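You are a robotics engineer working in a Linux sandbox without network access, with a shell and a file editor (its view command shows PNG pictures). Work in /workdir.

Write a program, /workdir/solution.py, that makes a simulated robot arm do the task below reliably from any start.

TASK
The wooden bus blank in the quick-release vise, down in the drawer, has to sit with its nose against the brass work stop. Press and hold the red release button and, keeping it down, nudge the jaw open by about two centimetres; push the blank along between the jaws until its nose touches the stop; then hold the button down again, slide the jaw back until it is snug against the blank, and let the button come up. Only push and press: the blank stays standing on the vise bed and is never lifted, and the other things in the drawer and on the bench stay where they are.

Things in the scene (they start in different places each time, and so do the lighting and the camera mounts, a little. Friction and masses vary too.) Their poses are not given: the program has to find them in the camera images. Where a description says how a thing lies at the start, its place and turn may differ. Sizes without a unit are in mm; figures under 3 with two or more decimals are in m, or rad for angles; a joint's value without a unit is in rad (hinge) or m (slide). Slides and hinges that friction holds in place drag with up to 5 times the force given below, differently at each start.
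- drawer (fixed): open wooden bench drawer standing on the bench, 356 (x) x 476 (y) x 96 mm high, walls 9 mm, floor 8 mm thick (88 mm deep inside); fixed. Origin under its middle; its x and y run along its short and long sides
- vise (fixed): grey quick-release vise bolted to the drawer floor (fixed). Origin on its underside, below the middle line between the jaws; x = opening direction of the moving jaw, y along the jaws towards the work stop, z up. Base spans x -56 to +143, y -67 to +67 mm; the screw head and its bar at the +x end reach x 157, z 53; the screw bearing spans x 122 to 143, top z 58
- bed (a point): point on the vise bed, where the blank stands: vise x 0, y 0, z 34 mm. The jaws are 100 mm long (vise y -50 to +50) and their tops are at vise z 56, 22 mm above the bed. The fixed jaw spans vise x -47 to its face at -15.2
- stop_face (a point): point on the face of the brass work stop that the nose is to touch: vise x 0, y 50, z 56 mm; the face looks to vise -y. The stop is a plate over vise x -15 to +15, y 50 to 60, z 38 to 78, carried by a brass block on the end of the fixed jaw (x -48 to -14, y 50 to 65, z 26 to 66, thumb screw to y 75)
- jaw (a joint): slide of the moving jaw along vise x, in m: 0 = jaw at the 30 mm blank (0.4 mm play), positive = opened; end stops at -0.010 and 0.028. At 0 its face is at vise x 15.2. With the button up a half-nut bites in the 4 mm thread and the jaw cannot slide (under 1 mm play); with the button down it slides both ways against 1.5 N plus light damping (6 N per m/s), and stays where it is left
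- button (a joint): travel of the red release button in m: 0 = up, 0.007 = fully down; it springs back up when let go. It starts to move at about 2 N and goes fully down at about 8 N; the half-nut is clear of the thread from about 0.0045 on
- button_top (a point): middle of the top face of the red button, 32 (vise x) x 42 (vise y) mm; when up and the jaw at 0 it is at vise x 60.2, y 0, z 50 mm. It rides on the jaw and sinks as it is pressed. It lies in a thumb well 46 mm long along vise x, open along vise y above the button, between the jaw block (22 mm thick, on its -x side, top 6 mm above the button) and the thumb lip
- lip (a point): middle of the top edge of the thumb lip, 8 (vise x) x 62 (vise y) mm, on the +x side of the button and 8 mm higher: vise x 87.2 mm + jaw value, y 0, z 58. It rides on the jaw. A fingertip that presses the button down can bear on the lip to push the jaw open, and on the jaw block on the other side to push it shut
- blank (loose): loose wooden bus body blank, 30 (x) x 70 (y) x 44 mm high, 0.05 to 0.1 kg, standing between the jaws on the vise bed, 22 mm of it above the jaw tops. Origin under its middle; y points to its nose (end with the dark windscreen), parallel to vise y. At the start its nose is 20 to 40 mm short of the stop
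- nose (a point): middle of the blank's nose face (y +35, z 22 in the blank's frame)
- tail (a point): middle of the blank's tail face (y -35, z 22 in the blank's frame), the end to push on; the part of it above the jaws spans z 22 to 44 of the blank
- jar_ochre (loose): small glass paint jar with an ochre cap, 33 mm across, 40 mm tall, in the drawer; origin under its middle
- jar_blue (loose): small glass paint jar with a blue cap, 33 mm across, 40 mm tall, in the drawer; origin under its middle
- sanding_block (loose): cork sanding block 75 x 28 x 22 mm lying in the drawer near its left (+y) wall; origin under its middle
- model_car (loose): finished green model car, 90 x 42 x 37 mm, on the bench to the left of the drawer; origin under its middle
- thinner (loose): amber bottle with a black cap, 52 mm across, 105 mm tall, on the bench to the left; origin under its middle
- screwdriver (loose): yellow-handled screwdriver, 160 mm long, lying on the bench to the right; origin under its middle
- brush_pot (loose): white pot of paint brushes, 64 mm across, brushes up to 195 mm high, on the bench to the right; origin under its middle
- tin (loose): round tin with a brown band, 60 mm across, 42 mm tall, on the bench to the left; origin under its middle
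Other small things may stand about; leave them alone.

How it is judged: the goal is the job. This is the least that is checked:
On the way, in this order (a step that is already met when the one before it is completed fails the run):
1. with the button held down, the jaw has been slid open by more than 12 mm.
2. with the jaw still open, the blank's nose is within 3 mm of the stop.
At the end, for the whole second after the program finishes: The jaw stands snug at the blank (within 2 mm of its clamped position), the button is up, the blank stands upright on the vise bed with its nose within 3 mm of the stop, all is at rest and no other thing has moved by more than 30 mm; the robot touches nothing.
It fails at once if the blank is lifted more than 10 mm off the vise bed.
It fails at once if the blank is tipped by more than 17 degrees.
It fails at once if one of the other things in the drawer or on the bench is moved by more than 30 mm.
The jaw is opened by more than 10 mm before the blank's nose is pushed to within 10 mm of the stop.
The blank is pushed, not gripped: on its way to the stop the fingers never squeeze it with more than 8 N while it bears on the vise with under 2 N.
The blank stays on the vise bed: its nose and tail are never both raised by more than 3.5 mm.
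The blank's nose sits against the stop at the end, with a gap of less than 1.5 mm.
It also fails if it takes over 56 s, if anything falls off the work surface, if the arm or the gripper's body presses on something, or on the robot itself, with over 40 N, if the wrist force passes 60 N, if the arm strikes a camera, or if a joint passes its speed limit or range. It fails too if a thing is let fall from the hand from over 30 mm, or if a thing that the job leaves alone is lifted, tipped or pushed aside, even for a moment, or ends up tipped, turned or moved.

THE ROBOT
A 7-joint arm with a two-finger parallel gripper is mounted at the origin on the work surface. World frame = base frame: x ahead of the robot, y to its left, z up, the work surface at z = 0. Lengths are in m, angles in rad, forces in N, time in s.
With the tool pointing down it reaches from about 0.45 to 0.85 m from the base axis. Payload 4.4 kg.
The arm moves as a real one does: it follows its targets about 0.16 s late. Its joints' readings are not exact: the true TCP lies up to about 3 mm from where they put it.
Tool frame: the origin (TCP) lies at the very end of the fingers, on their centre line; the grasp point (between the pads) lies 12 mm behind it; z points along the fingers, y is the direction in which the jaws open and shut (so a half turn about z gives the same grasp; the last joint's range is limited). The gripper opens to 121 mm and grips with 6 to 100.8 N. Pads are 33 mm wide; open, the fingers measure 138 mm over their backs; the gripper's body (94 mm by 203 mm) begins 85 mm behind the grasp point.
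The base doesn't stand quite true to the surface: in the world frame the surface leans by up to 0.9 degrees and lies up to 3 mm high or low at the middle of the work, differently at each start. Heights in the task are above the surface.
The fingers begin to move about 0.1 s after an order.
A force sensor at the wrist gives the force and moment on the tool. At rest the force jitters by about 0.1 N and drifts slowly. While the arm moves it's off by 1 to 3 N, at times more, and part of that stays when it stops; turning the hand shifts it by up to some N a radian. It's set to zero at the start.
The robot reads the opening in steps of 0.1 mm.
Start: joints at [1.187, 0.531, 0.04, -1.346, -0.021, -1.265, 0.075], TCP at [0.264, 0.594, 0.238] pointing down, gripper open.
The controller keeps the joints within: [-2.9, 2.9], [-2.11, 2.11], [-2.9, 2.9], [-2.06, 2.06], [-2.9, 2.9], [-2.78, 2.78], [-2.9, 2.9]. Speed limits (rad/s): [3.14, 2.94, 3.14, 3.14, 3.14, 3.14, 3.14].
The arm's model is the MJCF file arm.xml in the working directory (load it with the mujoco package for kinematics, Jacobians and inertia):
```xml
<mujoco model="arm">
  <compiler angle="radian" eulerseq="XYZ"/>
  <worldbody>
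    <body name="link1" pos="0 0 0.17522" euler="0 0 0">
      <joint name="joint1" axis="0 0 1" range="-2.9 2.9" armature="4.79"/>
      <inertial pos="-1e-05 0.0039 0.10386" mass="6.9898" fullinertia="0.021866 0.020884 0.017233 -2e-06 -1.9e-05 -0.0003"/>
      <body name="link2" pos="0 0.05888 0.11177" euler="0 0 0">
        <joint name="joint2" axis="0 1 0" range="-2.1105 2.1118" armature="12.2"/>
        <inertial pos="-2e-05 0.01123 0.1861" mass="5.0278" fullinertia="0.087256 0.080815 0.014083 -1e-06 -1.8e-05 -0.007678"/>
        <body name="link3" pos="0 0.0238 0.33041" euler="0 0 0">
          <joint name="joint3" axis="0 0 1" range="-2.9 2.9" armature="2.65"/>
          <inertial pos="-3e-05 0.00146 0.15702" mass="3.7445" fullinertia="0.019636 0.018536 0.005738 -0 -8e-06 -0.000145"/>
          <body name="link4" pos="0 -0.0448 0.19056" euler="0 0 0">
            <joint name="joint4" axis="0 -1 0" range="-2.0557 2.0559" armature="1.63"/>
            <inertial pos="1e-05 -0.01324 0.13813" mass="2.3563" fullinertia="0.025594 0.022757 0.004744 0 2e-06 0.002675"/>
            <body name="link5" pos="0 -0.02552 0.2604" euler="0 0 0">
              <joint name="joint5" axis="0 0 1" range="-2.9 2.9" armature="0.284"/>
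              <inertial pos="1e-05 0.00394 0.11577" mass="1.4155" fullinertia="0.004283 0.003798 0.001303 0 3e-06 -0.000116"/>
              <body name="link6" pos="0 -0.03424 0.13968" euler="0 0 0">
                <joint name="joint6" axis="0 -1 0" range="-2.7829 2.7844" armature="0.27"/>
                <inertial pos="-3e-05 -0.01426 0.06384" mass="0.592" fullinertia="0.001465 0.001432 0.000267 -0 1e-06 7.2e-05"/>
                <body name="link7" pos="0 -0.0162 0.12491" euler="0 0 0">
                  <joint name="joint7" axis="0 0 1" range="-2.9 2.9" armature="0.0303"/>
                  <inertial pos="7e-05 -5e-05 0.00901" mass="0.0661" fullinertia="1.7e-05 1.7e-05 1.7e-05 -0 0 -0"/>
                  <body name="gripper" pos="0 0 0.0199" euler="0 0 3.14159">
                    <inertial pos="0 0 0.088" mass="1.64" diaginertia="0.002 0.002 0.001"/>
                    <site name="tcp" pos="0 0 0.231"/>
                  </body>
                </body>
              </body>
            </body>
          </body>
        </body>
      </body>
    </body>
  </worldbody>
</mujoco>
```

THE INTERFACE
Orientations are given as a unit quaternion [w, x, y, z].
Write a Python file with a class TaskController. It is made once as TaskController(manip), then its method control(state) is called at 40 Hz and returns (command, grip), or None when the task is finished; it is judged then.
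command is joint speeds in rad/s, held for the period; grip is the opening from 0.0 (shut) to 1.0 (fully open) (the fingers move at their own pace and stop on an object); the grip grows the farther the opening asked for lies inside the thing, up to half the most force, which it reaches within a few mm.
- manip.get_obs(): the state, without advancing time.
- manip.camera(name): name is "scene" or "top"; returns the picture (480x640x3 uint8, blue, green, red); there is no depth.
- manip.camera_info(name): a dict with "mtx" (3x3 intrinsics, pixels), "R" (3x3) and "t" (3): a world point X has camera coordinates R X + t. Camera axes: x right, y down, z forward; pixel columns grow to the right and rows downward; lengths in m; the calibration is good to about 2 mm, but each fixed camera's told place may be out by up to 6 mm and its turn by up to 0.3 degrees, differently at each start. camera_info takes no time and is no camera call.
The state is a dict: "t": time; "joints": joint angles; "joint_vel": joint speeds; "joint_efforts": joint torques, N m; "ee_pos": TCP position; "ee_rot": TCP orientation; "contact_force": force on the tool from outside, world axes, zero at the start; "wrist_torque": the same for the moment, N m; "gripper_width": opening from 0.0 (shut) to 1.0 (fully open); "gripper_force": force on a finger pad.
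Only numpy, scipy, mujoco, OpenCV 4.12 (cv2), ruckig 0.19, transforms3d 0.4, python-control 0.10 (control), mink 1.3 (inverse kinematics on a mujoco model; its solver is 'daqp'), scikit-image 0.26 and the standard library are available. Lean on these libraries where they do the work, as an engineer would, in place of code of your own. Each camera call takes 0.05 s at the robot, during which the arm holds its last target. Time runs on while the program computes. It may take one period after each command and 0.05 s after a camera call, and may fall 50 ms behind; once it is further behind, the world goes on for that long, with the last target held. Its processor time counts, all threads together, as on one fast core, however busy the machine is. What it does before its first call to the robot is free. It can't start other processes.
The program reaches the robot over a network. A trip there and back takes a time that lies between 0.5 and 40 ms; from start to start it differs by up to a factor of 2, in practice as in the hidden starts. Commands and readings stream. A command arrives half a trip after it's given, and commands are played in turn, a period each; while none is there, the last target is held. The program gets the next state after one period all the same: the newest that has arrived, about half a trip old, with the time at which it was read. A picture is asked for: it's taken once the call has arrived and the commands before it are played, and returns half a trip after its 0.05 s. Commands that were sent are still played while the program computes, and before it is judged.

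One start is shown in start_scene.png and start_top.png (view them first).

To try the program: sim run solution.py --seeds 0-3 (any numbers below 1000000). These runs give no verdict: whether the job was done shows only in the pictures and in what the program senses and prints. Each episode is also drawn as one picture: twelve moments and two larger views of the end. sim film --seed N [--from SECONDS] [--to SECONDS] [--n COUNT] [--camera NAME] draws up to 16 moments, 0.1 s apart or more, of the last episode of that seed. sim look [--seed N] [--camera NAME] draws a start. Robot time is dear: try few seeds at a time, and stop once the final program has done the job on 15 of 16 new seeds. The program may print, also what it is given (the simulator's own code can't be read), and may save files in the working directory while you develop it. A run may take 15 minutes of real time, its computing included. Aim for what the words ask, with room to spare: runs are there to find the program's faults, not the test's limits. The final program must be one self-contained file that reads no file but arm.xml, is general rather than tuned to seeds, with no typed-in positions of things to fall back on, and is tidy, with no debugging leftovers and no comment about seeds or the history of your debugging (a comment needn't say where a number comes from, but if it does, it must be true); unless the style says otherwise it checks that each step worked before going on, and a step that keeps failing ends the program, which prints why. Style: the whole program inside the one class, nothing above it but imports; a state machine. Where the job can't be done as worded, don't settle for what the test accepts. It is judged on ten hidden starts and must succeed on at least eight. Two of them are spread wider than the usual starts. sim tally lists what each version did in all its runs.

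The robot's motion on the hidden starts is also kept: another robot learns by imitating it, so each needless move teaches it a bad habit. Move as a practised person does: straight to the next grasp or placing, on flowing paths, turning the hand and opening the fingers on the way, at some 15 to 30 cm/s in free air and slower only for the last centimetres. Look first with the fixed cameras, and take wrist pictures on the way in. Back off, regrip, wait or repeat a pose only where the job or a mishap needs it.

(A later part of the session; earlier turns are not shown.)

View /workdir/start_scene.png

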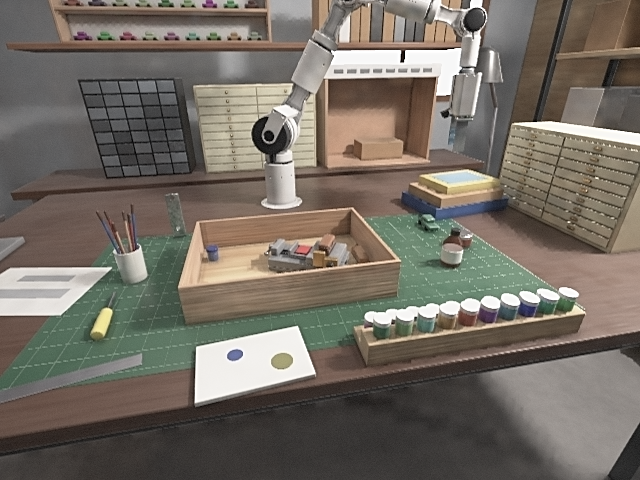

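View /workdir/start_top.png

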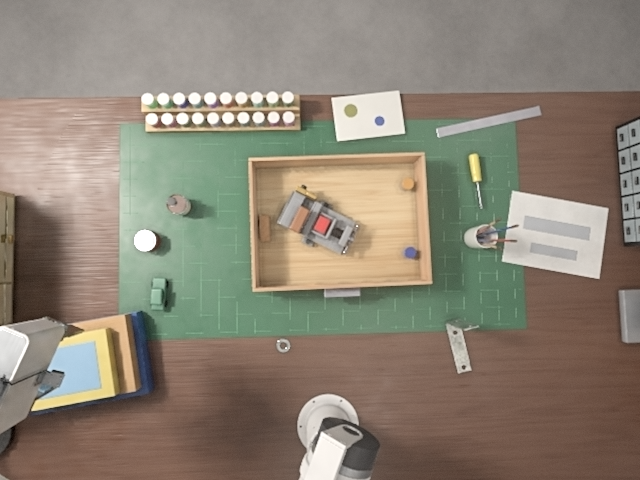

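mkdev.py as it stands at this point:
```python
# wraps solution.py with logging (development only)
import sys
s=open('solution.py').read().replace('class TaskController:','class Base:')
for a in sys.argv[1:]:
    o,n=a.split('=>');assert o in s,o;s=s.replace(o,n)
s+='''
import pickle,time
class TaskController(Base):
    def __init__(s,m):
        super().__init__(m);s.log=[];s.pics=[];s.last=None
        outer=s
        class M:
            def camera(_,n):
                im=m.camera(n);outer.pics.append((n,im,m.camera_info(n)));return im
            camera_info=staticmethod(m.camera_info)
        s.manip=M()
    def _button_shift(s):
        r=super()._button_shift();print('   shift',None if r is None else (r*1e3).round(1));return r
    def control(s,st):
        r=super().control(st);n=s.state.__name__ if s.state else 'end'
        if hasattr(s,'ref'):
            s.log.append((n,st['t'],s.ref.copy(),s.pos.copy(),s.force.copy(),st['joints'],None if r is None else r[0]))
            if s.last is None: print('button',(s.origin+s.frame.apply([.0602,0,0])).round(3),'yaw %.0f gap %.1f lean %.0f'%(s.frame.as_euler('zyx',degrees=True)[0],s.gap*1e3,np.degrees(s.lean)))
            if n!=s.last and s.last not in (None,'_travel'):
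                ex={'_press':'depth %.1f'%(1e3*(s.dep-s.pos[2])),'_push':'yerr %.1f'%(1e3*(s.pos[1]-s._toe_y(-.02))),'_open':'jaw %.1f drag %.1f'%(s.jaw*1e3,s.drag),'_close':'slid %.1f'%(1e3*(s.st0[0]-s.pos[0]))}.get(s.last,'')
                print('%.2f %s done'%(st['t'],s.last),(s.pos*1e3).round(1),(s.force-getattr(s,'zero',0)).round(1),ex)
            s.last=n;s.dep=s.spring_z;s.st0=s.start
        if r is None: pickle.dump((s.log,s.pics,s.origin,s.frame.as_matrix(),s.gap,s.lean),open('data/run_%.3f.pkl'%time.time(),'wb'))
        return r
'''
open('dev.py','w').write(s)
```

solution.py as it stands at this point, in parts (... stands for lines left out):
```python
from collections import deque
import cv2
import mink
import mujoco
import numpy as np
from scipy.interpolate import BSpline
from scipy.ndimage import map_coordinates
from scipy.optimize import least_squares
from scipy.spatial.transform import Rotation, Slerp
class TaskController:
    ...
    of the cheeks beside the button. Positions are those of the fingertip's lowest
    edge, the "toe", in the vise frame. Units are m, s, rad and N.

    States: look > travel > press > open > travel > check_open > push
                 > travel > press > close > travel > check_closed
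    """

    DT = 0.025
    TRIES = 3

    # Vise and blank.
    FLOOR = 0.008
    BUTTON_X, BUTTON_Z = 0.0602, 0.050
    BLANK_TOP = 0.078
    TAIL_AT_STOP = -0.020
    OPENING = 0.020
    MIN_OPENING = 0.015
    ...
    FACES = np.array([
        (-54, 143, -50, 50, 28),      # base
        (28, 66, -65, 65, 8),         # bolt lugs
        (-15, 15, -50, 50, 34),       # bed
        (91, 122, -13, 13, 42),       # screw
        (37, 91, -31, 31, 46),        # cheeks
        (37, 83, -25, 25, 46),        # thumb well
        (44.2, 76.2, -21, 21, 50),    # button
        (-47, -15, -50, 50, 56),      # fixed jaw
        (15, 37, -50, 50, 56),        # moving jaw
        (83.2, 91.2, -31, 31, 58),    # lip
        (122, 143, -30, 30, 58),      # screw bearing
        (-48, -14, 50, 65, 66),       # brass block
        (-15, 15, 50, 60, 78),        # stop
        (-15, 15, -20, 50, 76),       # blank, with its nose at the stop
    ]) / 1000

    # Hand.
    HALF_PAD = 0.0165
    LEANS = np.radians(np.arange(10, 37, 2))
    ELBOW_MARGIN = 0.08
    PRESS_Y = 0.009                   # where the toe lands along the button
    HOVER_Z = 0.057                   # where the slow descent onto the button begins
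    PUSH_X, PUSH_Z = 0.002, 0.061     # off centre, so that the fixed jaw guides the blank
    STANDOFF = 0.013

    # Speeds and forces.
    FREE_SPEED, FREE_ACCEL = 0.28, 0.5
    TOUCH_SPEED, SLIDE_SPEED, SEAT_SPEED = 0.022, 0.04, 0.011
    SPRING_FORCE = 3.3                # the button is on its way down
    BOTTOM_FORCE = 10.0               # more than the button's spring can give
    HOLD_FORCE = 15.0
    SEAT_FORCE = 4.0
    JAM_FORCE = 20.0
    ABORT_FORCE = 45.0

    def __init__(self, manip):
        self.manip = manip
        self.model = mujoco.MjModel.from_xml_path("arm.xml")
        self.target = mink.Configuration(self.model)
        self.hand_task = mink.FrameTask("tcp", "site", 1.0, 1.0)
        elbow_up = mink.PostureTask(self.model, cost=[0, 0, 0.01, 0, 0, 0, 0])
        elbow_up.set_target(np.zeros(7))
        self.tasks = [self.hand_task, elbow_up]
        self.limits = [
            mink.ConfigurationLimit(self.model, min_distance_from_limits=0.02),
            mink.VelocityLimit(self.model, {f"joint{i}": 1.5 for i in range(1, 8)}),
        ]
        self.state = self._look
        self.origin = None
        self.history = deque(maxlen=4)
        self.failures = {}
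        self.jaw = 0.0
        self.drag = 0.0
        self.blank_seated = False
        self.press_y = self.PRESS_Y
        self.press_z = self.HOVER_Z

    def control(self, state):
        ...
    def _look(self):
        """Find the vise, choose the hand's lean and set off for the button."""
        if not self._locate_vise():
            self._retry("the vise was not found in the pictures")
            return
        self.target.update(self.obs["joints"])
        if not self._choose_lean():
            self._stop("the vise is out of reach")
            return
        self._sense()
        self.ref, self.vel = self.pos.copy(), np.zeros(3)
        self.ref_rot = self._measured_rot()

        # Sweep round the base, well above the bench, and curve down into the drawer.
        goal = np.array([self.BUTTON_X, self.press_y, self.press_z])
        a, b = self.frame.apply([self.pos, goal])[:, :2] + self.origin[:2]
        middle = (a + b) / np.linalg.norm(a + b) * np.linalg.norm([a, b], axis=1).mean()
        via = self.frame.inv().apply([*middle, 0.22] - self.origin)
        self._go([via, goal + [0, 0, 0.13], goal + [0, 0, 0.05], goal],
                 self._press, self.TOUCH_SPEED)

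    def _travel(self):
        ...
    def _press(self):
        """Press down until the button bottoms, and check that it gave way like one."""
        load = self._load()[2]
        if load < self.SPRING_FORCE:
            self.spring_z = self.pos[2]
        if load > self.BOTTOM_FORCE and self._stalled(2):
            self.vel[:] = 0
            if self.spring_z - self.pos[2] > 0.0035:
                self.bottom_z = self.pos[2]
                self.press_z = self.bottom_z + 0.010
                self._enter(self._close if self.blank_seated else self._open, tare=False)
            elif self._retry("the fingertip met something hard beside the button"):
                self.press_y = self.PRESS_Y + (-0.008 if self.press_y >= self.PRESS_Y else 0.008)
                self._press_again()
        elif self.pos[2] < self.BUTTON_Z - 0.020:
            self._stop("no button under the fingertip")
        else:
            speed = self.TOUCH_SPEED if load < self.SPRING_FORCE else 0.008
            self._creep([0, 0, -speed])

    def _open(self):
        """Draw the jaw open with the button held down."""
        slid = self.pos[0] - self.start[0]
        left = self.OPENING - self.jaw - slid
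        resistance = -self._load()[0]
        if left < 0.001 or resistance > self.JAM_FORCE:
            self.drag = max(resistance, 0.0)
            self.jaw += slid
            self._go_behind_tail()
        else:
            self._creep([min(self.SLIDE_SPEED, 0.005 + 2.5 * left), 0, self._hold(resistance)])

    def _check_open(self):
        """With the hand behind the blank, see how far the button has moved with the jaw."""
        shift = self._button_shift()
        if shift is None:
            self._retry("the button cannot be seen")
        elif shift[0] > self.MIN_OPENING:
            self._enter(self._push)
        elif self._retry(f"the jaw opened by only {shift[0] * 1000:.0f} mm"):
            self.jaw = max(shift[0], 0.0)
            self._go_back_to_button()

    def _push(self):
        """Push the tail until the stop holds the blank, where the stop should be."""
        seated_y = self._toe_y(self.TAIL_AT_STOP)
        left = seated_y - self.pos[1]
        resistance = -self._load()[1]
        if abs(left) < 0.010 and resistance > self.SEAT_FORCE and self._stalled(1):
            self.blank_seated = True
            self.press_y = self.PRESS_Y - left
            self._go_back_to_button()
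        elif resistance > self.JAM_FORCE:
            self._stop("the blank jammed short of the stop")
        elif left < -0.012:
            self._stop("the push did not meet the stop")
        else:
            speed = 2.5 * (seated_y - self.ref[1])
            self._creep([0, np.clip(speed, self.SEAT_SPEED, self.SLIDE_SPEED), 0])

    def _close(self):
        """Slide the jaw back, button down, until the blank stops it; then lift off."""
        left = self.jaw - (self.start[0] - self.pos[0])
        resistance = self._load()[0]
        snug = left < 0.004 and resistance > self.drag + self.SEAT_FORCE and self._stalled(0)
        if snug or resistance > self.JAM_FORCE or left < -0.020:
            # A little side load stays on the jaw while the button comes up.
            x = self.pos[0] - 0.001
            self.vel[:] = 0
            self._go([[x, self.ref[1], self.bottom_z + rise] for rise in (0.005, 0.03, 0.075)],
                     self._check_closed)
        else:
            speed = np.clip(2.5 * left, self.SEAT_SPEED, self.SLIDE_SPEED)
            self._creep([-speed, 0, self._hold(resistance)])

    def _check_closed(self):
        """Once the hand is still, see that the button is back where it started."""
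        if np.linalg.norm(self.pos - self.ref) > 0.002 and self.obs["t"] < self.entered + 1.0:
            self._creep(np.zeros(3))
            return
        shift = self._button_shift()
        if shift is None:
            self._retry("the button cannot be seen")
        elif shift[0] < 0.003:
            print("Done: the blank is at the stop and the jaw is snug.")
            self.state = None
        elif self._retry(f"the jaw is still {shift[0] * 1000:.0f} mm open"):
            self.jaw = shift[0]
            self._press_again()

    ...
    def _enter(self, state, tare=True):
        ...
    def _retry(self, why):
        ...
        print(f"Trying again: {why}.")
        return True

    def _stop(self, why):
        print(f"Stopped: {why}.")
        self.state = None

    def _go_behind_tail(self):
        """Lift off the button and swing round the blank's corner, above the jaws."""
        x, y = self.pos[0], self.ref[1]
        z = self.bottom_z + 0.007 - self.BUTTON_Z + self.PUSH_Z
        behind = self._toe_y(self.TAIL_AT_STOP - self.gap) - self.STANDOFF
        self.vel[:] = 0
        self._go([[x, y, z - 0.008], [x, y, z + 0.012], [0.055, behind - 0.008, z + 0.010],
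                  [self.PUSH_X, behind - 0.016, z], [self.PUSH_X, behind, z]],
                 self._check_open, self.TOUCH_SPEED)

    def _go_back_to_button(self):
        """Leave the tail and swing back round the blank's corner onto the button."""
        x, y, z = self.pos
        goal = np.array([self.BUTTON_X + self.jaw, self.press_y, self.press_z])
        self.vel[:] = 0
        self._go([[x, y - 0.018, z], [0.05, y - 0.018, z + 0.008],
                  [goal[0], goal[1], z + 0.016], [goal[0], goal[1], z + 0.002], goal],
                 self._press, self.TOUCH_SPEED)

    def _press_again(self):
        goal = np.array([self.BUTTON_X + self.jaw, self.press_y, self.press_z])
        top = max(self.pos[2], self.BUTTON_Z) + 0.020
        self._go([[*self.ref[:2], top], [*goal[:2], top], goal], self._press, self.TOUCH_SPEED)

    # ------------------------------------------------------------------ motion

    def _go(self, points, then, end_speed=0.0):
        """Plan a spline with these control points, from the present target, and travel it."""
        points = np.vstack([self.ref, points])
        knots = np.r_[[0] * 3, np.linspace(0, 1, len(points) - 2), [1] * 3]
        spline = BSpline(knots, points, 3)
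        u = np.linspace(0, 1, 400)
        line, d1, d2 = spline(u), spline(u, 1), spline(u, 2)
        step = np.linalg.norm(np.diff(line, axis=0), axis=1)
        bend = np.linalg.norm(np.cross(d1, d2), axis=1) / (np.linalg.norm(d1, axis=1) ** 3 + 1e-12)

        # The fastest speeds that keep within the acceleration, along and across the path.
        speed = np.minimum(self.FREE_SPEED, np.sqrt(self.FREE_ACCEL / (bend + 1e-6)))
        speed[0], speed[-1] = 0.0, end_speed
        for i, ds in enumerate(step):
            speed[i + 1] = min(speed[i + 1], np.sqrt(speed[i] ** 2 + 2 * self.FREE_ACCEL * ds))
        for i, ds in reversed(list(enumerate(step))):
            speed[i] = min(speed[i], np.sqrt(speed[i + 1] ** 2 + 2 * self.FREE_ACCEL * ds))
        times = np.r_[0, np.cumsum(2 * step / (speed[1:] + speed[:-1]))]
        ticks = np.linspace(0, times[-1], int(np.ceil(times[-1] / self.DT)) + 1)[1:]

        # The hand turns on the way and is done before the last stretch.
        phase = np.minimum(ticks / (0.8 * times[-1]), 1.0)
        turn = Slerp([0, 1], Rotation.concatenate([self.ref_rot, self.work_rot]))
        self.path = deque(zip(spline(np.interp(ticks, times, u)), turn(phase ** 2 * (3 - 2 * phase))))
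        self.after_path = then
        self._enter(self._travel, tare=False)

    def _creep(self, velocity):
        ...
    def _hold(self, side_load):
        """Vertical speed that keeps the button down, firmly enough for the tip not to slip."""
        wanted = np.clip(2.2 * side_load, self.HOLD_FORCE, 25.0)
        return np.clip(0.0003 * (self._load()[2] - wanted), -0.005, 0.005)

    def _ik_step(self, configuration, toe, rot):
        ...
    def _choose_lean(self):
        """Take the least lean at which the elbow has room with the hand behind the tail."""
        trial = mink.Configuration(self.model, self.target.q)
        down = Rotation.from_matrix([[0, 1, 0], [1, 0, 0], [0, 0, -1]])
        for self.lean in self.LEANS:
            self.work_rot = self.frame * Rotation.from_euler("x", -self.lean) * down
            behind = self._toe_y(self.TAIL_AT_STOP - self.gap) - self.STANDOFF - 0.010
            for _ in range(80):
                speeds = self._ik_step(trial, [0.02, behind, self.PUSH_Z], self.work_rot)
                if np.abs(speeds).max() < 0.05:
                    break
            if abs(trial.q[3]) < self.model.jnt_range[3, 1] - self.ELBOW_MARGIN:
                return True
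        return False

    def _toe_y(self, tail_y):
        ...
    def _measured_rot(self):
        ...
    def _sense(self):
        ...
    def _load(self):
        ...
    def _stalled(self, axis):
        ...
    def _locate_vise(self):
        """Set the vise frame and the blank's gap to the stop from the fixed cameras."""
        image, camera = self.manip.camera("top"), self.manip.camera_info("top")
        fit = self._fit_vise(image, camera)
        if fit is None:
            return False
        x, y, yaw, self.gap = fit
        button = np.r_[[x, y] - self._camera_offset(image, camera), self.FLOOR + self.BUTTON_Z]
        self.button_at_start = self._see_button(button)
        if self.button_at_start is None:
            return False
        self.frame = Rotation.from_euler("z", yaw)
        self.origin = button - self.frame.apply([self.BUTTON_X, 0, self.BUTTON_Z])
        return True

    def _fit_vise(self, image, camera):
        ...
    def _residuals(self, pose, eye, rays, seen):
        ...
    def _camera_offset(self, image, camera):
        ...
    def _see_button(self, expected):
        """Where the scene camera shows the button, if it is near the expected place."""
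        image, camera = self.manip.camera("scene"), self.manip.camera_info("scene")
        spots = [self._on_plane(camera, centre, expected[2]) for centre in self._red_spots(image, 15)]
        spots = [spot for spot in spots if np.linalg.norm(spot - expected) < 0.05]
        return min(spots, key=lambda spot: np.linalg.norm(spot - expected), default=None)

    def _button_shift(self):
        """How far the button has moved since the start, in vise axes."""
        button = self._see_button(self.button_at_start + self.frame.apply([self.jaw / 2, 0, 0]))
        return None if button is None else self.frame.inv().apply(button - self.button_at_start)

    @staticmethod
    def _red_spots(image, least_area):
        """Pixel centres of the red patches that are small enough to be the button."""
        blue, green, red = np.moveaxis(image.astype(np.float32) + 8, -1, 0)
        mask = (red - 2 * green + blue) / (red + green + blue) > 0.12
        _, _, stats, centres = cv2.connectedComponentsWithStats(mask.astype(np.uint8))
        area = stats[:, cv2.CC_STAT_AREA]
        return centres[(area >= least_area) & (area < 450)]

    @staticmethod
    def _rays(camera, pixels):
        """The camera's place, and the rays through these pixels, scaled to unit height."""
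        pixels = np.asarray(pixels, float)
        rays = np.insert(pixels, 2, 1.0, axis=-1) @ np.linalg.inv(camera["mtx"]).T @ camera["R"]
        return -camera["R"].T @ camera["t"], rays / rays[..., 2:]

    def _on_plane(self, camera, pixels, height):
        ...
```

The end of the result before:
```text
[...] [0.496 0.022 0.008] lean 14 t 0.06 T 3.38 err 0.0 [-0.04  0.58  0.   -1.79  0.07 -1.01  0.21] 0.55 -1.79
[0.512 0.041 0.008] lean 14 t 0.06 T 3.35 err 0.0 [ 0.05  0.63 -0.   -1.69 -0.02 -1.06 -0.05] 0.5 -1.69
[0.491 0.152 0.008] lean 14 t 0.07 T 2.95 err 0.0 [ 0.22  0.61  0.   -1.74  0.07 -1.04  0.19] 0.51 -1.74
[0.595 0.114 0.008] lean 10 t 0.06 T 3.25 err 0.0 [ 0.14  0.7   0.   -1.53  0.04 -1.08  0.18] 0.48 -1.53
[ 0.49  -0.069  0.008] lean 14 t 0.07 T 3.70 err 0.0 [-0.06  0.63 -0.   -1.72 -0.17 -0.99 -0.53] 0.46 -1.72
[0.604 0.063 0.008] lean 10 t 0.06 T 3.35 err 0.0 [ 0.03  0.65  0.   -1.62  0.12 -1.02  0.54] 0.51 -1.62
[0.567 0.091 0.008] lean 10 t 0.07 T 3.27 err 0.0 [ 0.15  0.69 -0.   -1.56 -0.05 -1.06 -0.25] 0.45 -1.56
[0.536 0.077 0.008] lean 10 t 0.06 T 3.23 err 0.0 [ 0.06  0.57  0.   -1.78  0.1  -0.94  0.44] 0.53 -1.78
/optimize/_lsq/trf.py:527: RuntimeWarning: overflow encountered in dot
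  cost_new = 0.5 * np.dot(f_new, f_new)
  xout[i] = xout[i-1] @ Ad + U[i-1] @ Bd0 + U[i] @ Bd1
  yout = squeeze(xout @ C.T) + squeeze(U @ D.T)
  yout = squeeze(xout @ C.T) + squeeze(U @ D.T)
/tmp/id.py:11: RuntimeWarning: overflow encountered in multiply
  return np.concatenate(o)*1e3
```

```bash
cd /workdir; python mkdev.py; sim run dev.py --seeds 6; sim run dev.py --seeds 21
cat > /tmp/an.py <<'E'
import sys,pickle,glob,numpy as np,cv2
np.set_printoptions(suppress=True,linewidth=200)
n=int(sys.argv[1]);rows=[]
for f in sorted(glob.glob('data/run_*'))[-n:]:
    L,P,o,V,gap,lean=pickle.load(open(f,'rb'))
    t=np.array([l[1] for l in L]);ref=np.array([l[2] for l in L]);pos=np.array([l[3] for l in L]);F=np.array([l[4] for l in L]);S=[l[0] for l in L]
    W,H=950,420;im=np.full((H,W,3),255,np.uint8);X=lambda t_:int((t_-2.5)/(t[-1]-2.5)*W)
    def pl(y,c,y0,sc): cv2.polylines(im,[np.array([(X(a),int(y0-b*sc)) for a,b in zip(t,y)])],False,c,1,cv2.LINE_AA)
    for v in(-10,0,10,20,30): cv2.line(im,(0,170-v*5),(W,170-v*5),(220,220,220));cv2.putText(im,str(v),(0,170-v*5),0,.4,(0,0,0))
    for k,c in enumerate([(0,0,255),(0,150,0),(255,0,0)]): pl(F[:,k],c,170,5)
    sp=np.r_[0,np.linalg.norm(pos[2:]-pos[:-2],axis=1)/(t[2:]-t[:-2]+1e-9),0];pl(sp,(0,0,0),410,550);pl(np.r_[0,np.linalg.norm(np.diff(ref,axis=0),axis=1)*40],(200,0,200),410,550)
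    for i in range(1,len(S)):
        if S[i]!=S[i-1]: cv2.line(im,(X(t[i]),0),(X(t[i]),H),(180,180,180));cv2.putText(im,S[i]+' %.1f'%t[i],(X(t[i]),12+12*(i%3)),0,.4,(0,0,0))
    tp=np.full((H,420,3),255,np.uint8);U=lambda x,y:(int(120+x*2400),int(150-y*2400))
    for r in[(-.015,.015,-.02-gap,.05-gap),(-.015,.015,-.02,.05),(.035,.057,-.05,.05),(.103,.111,-.031,.031)]: cv2.rectangle(tp,U(r[0],r[2]),U(r[1],r[3]),(150,150,150))
    for p in pos: cv2.circle(tp,U(p[0],p[1]),1,(int(np.clip((p[2]-.04)*6000,0,255)),0,int(255-np.clip((p[2]-.04)*6000,0,255))))
    # clearance to blank and to jaw/lip tops during the two swings
    cl=[];ip=S.index('_push');io=max(i for i in range(ip) if S[i]=='_open');ie=max(i for i in range(len(S)) if S[i]=='_push');ic=S.index('_close')
    for a,b,tail in((io,ip,-.02-gap),(ie+16,ic,-.02)):
        p=pos[a:b];dx=np.maximum(abs(p[:,0])-.0235-.001,0);dy=np.maximum(tail-p[:,1]-(.078-p[:,2])*np.tan(lean),0);k=p[:,0]>.012
        over=(p[:,0]<.0655)&(p[:,1]>-.05);cl+=[np.hypot(dx,dy)[k].min()*1e3,(p[over,2].min()-.056)*1e3 if over.any() else 99]
    print(f,'clear',np.round(cl,1),'maxF',abs(F).max(0).round(1),'q4',min(l[5][3] for l in L).round(2),'T',t[-1])
    cr=[]
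    for nme,img,ci in P[1:][:1]+P[-2:]:
        u=ci['mtx']@(ci['R']@(o+V@[.04,0,.06])+ci['t']);u=(u[:2]/u[2]).astype(int);cr.append(cv2.resize(img[u[1]-22:u[1]+18,u[0]-50:u[0]+50],None,fx=3.5,fy=3.5,interpolation=cv2.INTER_CUBIC))
    rows.append(np.hstack([im,tp,np.vstack(cr)]))
cv2.imwrite('/tmp/z.png',np.vstack(rows[-4:]))
E
python /tmp/an.py 2
```

View /tmp/z.png

```text
seed 6: ran (14.12 s, 0.18 s of it while the program computed)
  peaks (forces smoothed over 0.04 s; joint_speed as a share of its limit): {'wrist_N': 28.19, 'joint_speed': 0.18}
  printed:
    button [0.452 0.051 0.008] yaw -103 gap 39.4 lean 20
    4.28 _press done [60.6  9.9 44.6] [ 1.   0.9 15.2] depth 5.8
    5.16 _open done [79.9  9.8 44.5] [-6.3  0.7 16.2] jaw 19.3 drag 6.3
       shift [20.5 -1.9  0. ]
    6.51 _check_open done [  6.1 -84.2  63.9] [-0.5  0.3 -0.3] 
    8.54 _push done [  2.  -27.2  63. ] [-0.3 -4.4  0.8] yerr -1.0
    10.54 _press done [79.4  8.5 44.4] [-1.6  0.2 20.3] depth 3.9
    11.82 _close done [57.7  8.6 44.6] [10.4  0.3 14.9] slid 21.7
       shift [ 0.6 -0.1  0. ]
    Done: the blank is at the stop and the jaw is snug.
    12.77 _check_closed done [ 56.2   8.6 118.1] [-0.  -0.2 -0.6] 
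seed 6 drawn, picture: /workdir/pics/film_26_6.png
1 run
seed 21: ran (13.96 s, 0.17 s of it while the program computed)
  peaks (forces smoothed over 0.04 s; joint_speed as a share of its limit): {'wrist_N': 25.42, 'joint_speed': 0.16}
  printed:
    button [0.571 0.013 0.008] yaw -123 gap 30.0 lean 10
    4.70 _press done [60.2  9.3 42.4] [ 1.2 -1.7 15.6] depth 5.6
    5.53 _open done [79.6  9.6 42.5] [-2.7 -1.4 17.7] jaw 19.5 drag 2.7
       shift [22.6  0.2  0. ]
    6.85 _check_open done [  5.6 -72.1  61.1] [-0.1  0.2  0.2] 
    8.43 _push done [  2.5 -26.6  60.7] [ 1.5 -4.5  2.3] yerr -3.6
    10.38 _press done [79.7  5.6 42.6] [ 1.8 -2.  17.3] depth 4.1
    11.68 _close done [57.7  5.4 42.4] [ 6.7 -3.5 16.1] slid 22.0
       shift [0.1 0.8 0. ]
    Done: the blank is at the stop and the jaw is snug.
    12.61 _check_closed done [ 56.4   5.9 115.8] [ 0.3 -0.4 -0.3] 
seed 21 drawn, picture: /workdir/pics/film_27_21.png
1 run
data/run_1799224793.912.pkl clear [20.  16.6 14.2  7.2] maxF [14.3  6.4 27.7] q4 -1.96 T 12.7667
data/run_1799224806.617.pkl clear [19.5 14.2 15.9  4.7] maxF [ 8.9  8.  25.4] q4 -1.75 T 12.6083
```

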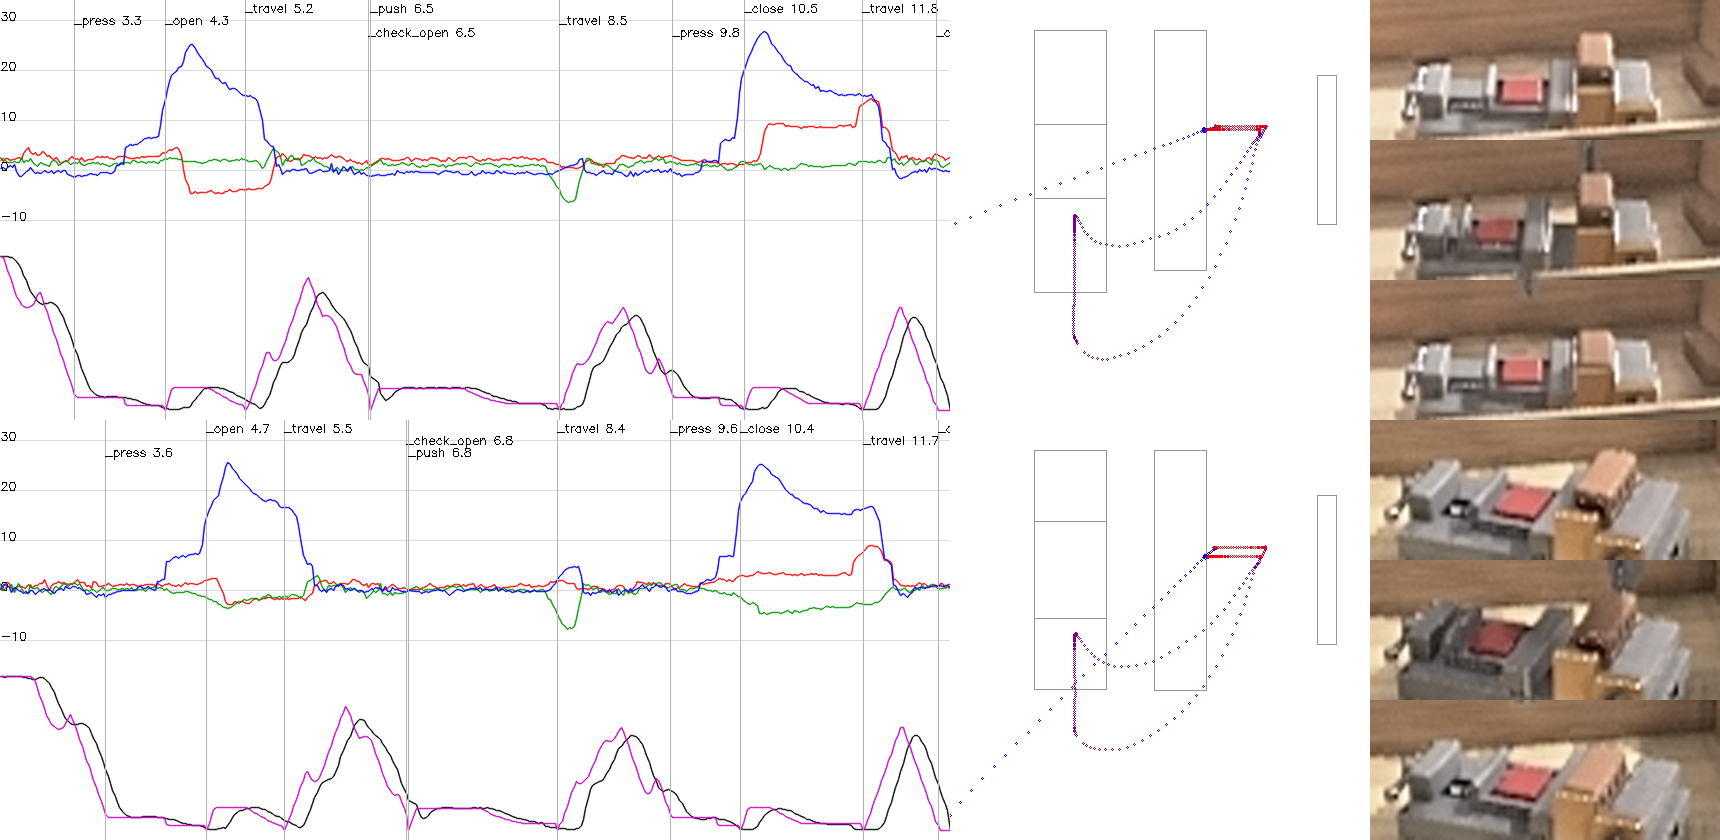

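```bash
cd /workdir; python - <<'E'
s=open('solution.py').read()
def R(a,b):
    global s
    assert s.count(a)==1,a
    s=s.replace(a,b)
R('''    DT = 0.025
''','''    DT = 0.025
    LAG = 0.18                        # from a target being sent to the arm being seen there
''')
R('''        self.press_z = self.HOVER_Z
''','''        self.bottom_z = None
''')
R('''        goal = np.array([self.BUTTON_X, self.press_y, self.press_z])
        a, b''','''        goal = self._over_button()
        a, b''')
R('''            if self.spring_z - self.pos[2] > 0.0035:
                self.bottom_z = self.pos[2]
                self.press_z = self.bottom_z + 0.010
''','''            if self.spring_z - self.pos[2] > self.SPRING_TRAVEL:
                self.bottom_z = self.pos[2]
''')
R('''            speed = self.TOUCH_SPEED if load < self.SPRING_FORCE else 0.008
            self._creep([0, 0, -speed])
''','''            near_bottom = self.bottom_z is not None and self.ref[2] < self.bottom_z + 0.003
            slow = near_bottom or load > self.SPRING_FORCE
            self._creep([0, 0, -(self.PRESS_SPEED if slow else self.TOUCH_SPEED)])
''')
R('''        slid = self.pos[0] - self.start[0]
        left = self.OPENING - self.jaw - slid
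        resistance = -self._load()[0]
        if left < 0.001 or resistance > self.JAM_FORCE:
            self.drag = max(resistance, 0.0)
            self.jaw += slid
            self._go_behind_tail()
        else:
            self._creep([min(self.SLIDE_SPEED, 0.005 + 2.5 * left), 0, self._hold(resistance)])
''','''        coast = self.LAG * self.vel[0]
        opening = self.jaw + self.pos[0] + coast - self.start[0]
        left = self.OPENING - opening
        resistance = -self._load()[0]
        if left < 0.001 or resistance > self.JAM_FORCE:
            self.drag = resistance if left < 0.001 else self.drag
            self.jaw = opening
            self._go_behind_tail(self.pos[0] + coast)
        else:
            self._creep([min(self.SLIDE_SPEED, 0.010 + 4 * left), 0, self._hold(resistance)])
''')
R('''        shift = self._button_shift()
        if shift is None:
            self._retry("the button cannot be seen")
        elif shift[0] > self.MIN_OPENING:
            self._enter(self._push)
        elif self._retry(f"the jaw opened by only {shift[0] * 1000:.0f} mm"):
            self.jaw = max(shift[0], 0.0)
            self._go_back_to_button()
''','''        opening = self._see_opening()
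        if opening > self.MIN_OPENING:
            self._enter(self._push)
            self._push()
        elif self._retry(f"the jaw opened by only {opening * 1000:.0f} mm"):
            self.jaw = max(opening, 0.0)
            self._go_back_to_button()
''')
R("if abs(left) < 0.010 and","if left < self.STOP_TOLERANCE and")
R("elif left < -0.012:","elif left < -self.STOP_TOLERANCE:")
R('''            x = self.pos[0] - 0.001
''','''            x, self.jaw = self.pos[0] - 0.001, max(left, 0.0)
''')
R("speed = np.clip(2.5 * left, self.SEAT_SPEED, self.SLIDE_SPEED)","speed = np.clip(3 * left, self.SEAT_SPEED, self.SLIDE_SPEED)")
R('''        shift = self._button_shift()
        if shift is None:
            self._retry("the button cannot be seen")
        elif shift[0] < 0.003:
''','''        opening = self._see_opening()
        if opening < 0.003:
''')
R('''{shift[0] * 1000:.0f} mm open"):
            self.jaw = shift[0]''','''{opening * 1000:.0f} mm open"):
            self.jaw = opening''')
R('''    def _go_behind_tail(self):
        """Lift off the button and swing round the blank's corner, above the jaws."""
        x, y = self.pos[0], self.ref[1]
''','''    def _go_behind_tail(self, x):
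        """Lift off the button at x and swing round the blank's corner, above the jaws."""
        y = self.ref[1]
''')
R("self._check_open, self.TOUCH_SPEED)","self._check_open, self.SLIDE_SPEED)")
R('''        goal = np.array([self.BUTTON_X + self.jaw, self.press_y, self.press_z])
        self.vel[:] = 0
        self._go([[x, y - 0.018, z], [0.05, y - 0.018, z + 0.008],
                  [goal[0], goal[1], z + 0.016], [goal[0], goal[1], z + 0.002], goal],
                 self._press, self.TOUCH_SPEED)
''','''        goal = self._over_button()
        self._go([[x, y - 0.016, z], [0.05, y - 0.016, z + 0.014],
                  goal + [0, 0, 0.028], goal + [0, 0, 0.008], goal],
                 self._press, self.TOUCH_SPEED)
''')
R('''        goal = np.array([self.BUTTON_X + self.jaw, self.press_y, self.press_z])
        top =''','''        goal = self._over_button()
        top =''')
R('''        behind = self._toe_y(self.TAIL_AT_STOP - self.gap) - self.STANDOFF
        self.vel[:] = 0
''','''        behind = self._toe_y(self.TAIL_AT_STOP - self.gap) - self.STANDOFF
''')
R('''            self.vel[:] = 0
            self._go([[x, self.ref[1]''','''            self._go([[x, self.ref[1]''')
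R('''    # ------------------------------------------------------------------ motion
''','''    def _over_button(self):
        """Where the slow descent begins: lower once the button's height has been felt."""
        z = self.BUTTON_Z + 0.007 if self.bottom_z is None else self.bottom_z + 0.010
        return np.array([self.BUTTON_X + self.jaw, self.press_y, z])

    # ------------------------------------------------------------------ motion
''')
R('''    HOVER_Z = 0.057                   # where the slow descent onto the button begins
''','')
R('''    STANDOFF = 0.013
''','''    STANDOFF = 0.013
    STOP_TOLERANCE = 0.012            # how far from its seen place the stop may be felt
''')
R('''    TOUCH_SPEED, SLIDE_SPEED, SEAT_SPEED = 0.022, 0.04, 0.011
''','''    TOUCH_SPEED, PRESS_SPEED = 0.022, 0.008
    SLIDE_SPEED, SEAT_SPEED = 0.04, 0.012
''')
R('''    BOTTOM_FORCE''' +''' = 10.0''','''    SPRING_TRAVEL = 0.0027            # least further travel if nothing else is in the way
    BOTTOM_FORCE = 10.0''')
R('''        times = np.r_[0, np.cumsum''','''        peak = np.argmax(speed)                   # speed up once, slow down once
        speed[:peak] = np.minimum.accumulate(speed[:peak][::-1])[::-1]
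        speed[peak:] = np.minimum.accumulate(speed[peak:])
        times = np.r_[0, np.cumsum''')
R("0.0003 * (self._load()[2] - wanted), -0.005, 0.005","0.0004 * (self._load()[2] - wanted), -0.005, 0.005")
R('''        self.button_at_start = self._see_button(button)
        if self.button_at_start is None:
            return False
''','''        self.button_at_start = self._see_button(button)
''')
a=s.index("    def _button_shift");b=s.index("    @staticmethod\n    def _red_spots")
s=s[:a]+'''    def _see_opening(self):
        """The jaw's opening, from the button's shift in the scene picture; as felt if hidden."""
        button = None
        if self.button_at_start is not None:
            button = self._see_button(self.button_at_start + self.frame.apply([self.jaw / 2, 0, 0]))
        if button is None:
            print("The scene camera cannot see the button; going by touch.")
            return self.jaw
        return self.frame.inv().apply(button - self.button_at_start)[0]

'''+s[b:]
open('solution.py','w').write(s)

s=open('mkdev.py').read()
R('''    def _button_shift(s):
        r=super()._button_shift();print('   shift',None if r is None else (r*1e3).round(1));return r
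    def control(s,st):
        r=super().control(st);''','''    def _see_opening(s):
        r=super()._see_opening();print('   seen %.1f felt %.1f'%(r*1e3,s.jaw*1e3));return r
    def verify(s):
        if TOUCH:
            y=s.ystop;z=s.zstop
            s._go([[.05,y-.03,.11],[.002,y-.02,z+.02],[.002,y-.006,z]],None)
            while s.path: s._travel();yield
            for i in range(20): s.vel[:]=0;yield
            s.zero=s.force;out=[]
            while s.zero[1]-s.force[1]<4.5: s._creep(np.array([0,.003,0]));out.append((s.pos[1]-y,s.zero[1]-s.force[1]));yield
            print('retouch (mm past first seat, N)',[(round(float(a)*1e3,1),round(float(b),1)) for a,b in out[30::4]+out[-1:]])
            s._go([s.pos+[0,-.01,0],s.pos+[0,-.02,.03],s.pos+[0,-.02,.06]],None)
            while s.path: s._travel();yield
        s._go([s.ref+[0,0,.06],s.frame.inv().apply([.42,.3,.23]-s.origin),s.frame.inv().apply([.36,.5,.23]-s.origin)],None)
        while s.path: s._travel();yield
        for i in range(10): yield
        im=s.manip.camera('top');ci=s.manip.camera_info('top');s.final=im
    def control(s,st):
        if s.last=='end':
            s.obs=st;s._sense()
            try: next(s.ver)
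            except StopIteration: s.dump();return None
            return s._ik_step(s.target,s.ref,s.ref_rot),0.
        r=super().control(st)
        if s.last=='_push': s.ystop,s.zstop=s.pos[1],s.ref[2]
        ''')
R('''        if r is None: pickle.dump((s.log,s.pics,s.origin,s.frame.as_matrix(),s.gap,s.lean),open('data/run_%.3f.pkl'%time.time(),'wb'))
        return r
''','''        if r is None and VERIFY: s.ver=s.verify();return np.zeros(7),0.
        if r is None: s.dump()
        return r
    def dump(s): pickle.dump((s.log,s.pics,s.origin,s.frame.as_matrix(),s.gap,s.lean),open('data/run_%.3f.pkl'%time.time(),'wb'))
''')
R("s+='''\nimport pickle,time\n","import os\ns+='\\nVERIFY=%s;TOUCH=%s\\n'%(os.environ.get('V','0'),os.environ.get('T','0'))\ns+='''\nimport pickle,time\n")
open('mkdev.py','w').write(s)
s=open('/tmp/an.py').read()
R("in P[1:][:1]+P[-2:]:","in P[-3:]:")
R("u[1]-22:u[1]+18","u[1]-26:u[1]+14")
open('/tmp/an.py','w').write(s)
E
V=1 T=1 python mkdev.py; sim run dev.py --seeds 8; sim run dev.py --seeds 11;  sim run dev.py --seeds 20; python /tmp/an.py 3
```

View /tmp/z.png

```text
seed 8: ran (21.0 s, 0.19 s of it while the program computed)
  peaks (forces smoothed over 0.04 s; joint_speed as a share of its limit): {'wrist_N': 24.97, 'joint_speed': 0.16}
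  printed:
    button [0.545 0.054 0.008] yaw -95 gap 32.1 lean 10
    4.62 _press done [60.4  9.8 40.8] [ 1.3 -1.  14.8] depth 5.6
    5.37 _open done [77.   9.9 40.7] [-5.2 -1.8 15.7] jaw 19.2 drag 5.2
       seen 17.7 felt 19.2
    6.69 _check_open done [  6.8 -74.5  60.2] [-0.1  0.4 -0.7] 
    8.37 _push done [  2.1 -25.4  59.2] [-0.  -5.1  2.4] yerr -2.4
    10.62 _press done [79.2  7.3 40.7] [-1.1 -1.5 15.7] depth 3.6
    11.64 _close done [59.2  7.3 40.8] [10.3 -1.4 14.9] slid 20.0
       seen -1.0 felt 0.0
    Done: the blank is at the stop and the jaw is snug.
    12.57 _check_closed done [ 57.8   7.4 114.1] [-0.3  0.  -0.6] 
    retouch (mm past first seat, N) [(-3.7, 0.2), (-3.5, 0.1), (-3.2, -0.2), (-2.9, 0.1), (-2.5, 0.3), (-2.2, 0.3), (-1.9, 0.2), (-1.5, 0.0), (-1.2, 0.1), (-1.0, -0.1), (-0.7, -0.1), (-0.4, 0.1), (-0.2, 0.7), (-0.1, 1.5), (-0.1, 2.6), (-0.0, 3.9), (-0.0, 4.3)]
seed 8 drawn, picture: /workdir/pics/film_28_8.png
1 run
seed 11: ran (20.81 s, 0.17 s of it while the program computed)
  peaks (forces smoothed over 0.04 s; joint_speed as a share of its limit): {'wrist_N': 26.78, 'joint_speed': 0.17}
  printed:
    button [0.483 0.093 0.008] yaw -122 gap 29.7 lean 10
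    4.45 _press done [60.3  9.3 38.1] [ 2. -0. 16.] depth 5.5
    5.22 _open done [77.   9.2 38.1] [-6.2 -0.2 14.7] jaw 19.3 drag 6.2
       seen 20.2 felt 19.3
    6.53 _check_open done [  7.1 -72.6  57. ] [-0.  0. -0.] 
    8.30 _push done [  2.3 -23.4  56. ] [-0.2 -4.4  2.9] yerr -0.4
    10.45 _press done [79.6  8.8 38.1] [ 1.4 -1.6 15.7] depth 3.7
    11.45 _close done [59.5  8.8 38.1] [10.3  0.1 15.8] slid 20.1
       seen 0.2 felt 0.0
    Done: the blank is at the stop and the jaw is snug.
    12.40 _check_closed done [ 58.    8.6 111.4] [ 0.   0.5 -0.2] 
    retouch (mm past first seat, N) [(-4.1, -0.2), (-3.9, -0.1), (-3.6, -0.1), (-3.2, -0.1), (-2.9, -0.2), (-2.6, -0.4), (-2.3, -0.4), (-2.0, -0.0), (-1.7, -0.1), (-1.4, -0.3), (-1.1, -0.4), (-0.8, -0.6), (-0.5, -0.4), (-0.3, 0.0), (-0.2, 0.7), (-0.1, 2.0), (-0.0, 3.6), (-0.0, 4.4)]
seed 11 drawn, picture: /workdir/pics/film_29_11.png
1 run
seed 20: ran (22.22 s, 0.19 s of it while the program computed)
  peaks (forces smoothed over 0.04 s; joint_speed as a share of its limit): {'wrist_N': 23.68, 'joint_speed': 0.17}
  printed:
    button [ 0.523 -0.12   0.008] yaw -57 gap 30.2 lean 14
    5.04 _press done [61.2  8.9 43.3] [-1.1 -1.1 14.5] depth 5.9
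    5.77 _open done [77.6  9.1 43.4] [-6.4 -1.9 17.8] jaw 19.1 drag 6.4
       seen 19.4 felt 19.1
    7.09 _check_open done [  8.  -74.5  63.4] [-0.1  0.2 -0.8] 
    8.74 _push done [  2.1 -27.1  61.7] [ 0.7 -4.8 -0.4] yerr -2.9
    10.97 _press done [79.8  6.4 43.6] [-2.  -0.3 13. ] depth 3.6
    11.99 _close done [59.9  6.4 43.5] [10.6 -2.6 13. ] slid 19.9
       seen -0.6 felt 0.0
    Done: the blank is at the stop and the jaw is snug.
    12.94 _check_closed done [ 58.8   6.7 117.1] [-0.3  0.   0.3] 
    retouch (mm past first seat, N) [(-4.1, 0.1), (-3.8, 0.2), (-3.5, 0.2), (-3.2, 0.7), (-2.9, 0.3), (-2.6, -0.1), (-2.3, 0.2), (-2.0, 0.1), (-1.7, -0.0), (-1.4, -0.2), (-1.1, 0.2), (-0.8, 0.3), (-0.5, 0.4), (-0.3, 0.5), (-0.2, 1.2), (-0.1, 1.9), (-0.1, 3.0), (-0.1, 4.1), (-0.0, 4.4)]
seed 20 drawn, picture: /workdir/pics/film_30_20.png
1 run
data/run_1799224894.281.pkl clear [18.3 12.8 12.5  4. ] maxF [ 9.8  9.3 25.4] q4 -1.87 T 12.5667
data/run_1799224910.294.pkl clear [19.9  9.7 10.1  0.4] maxF [11.6  9.2 27.4] q4 -1.95 T 12.4
data/run_1799224928.027.pkl clear [20.7 15.  14.   6.6] maxF [13.4  5.6 23. ] q4 -1.99 T 12.9417
```

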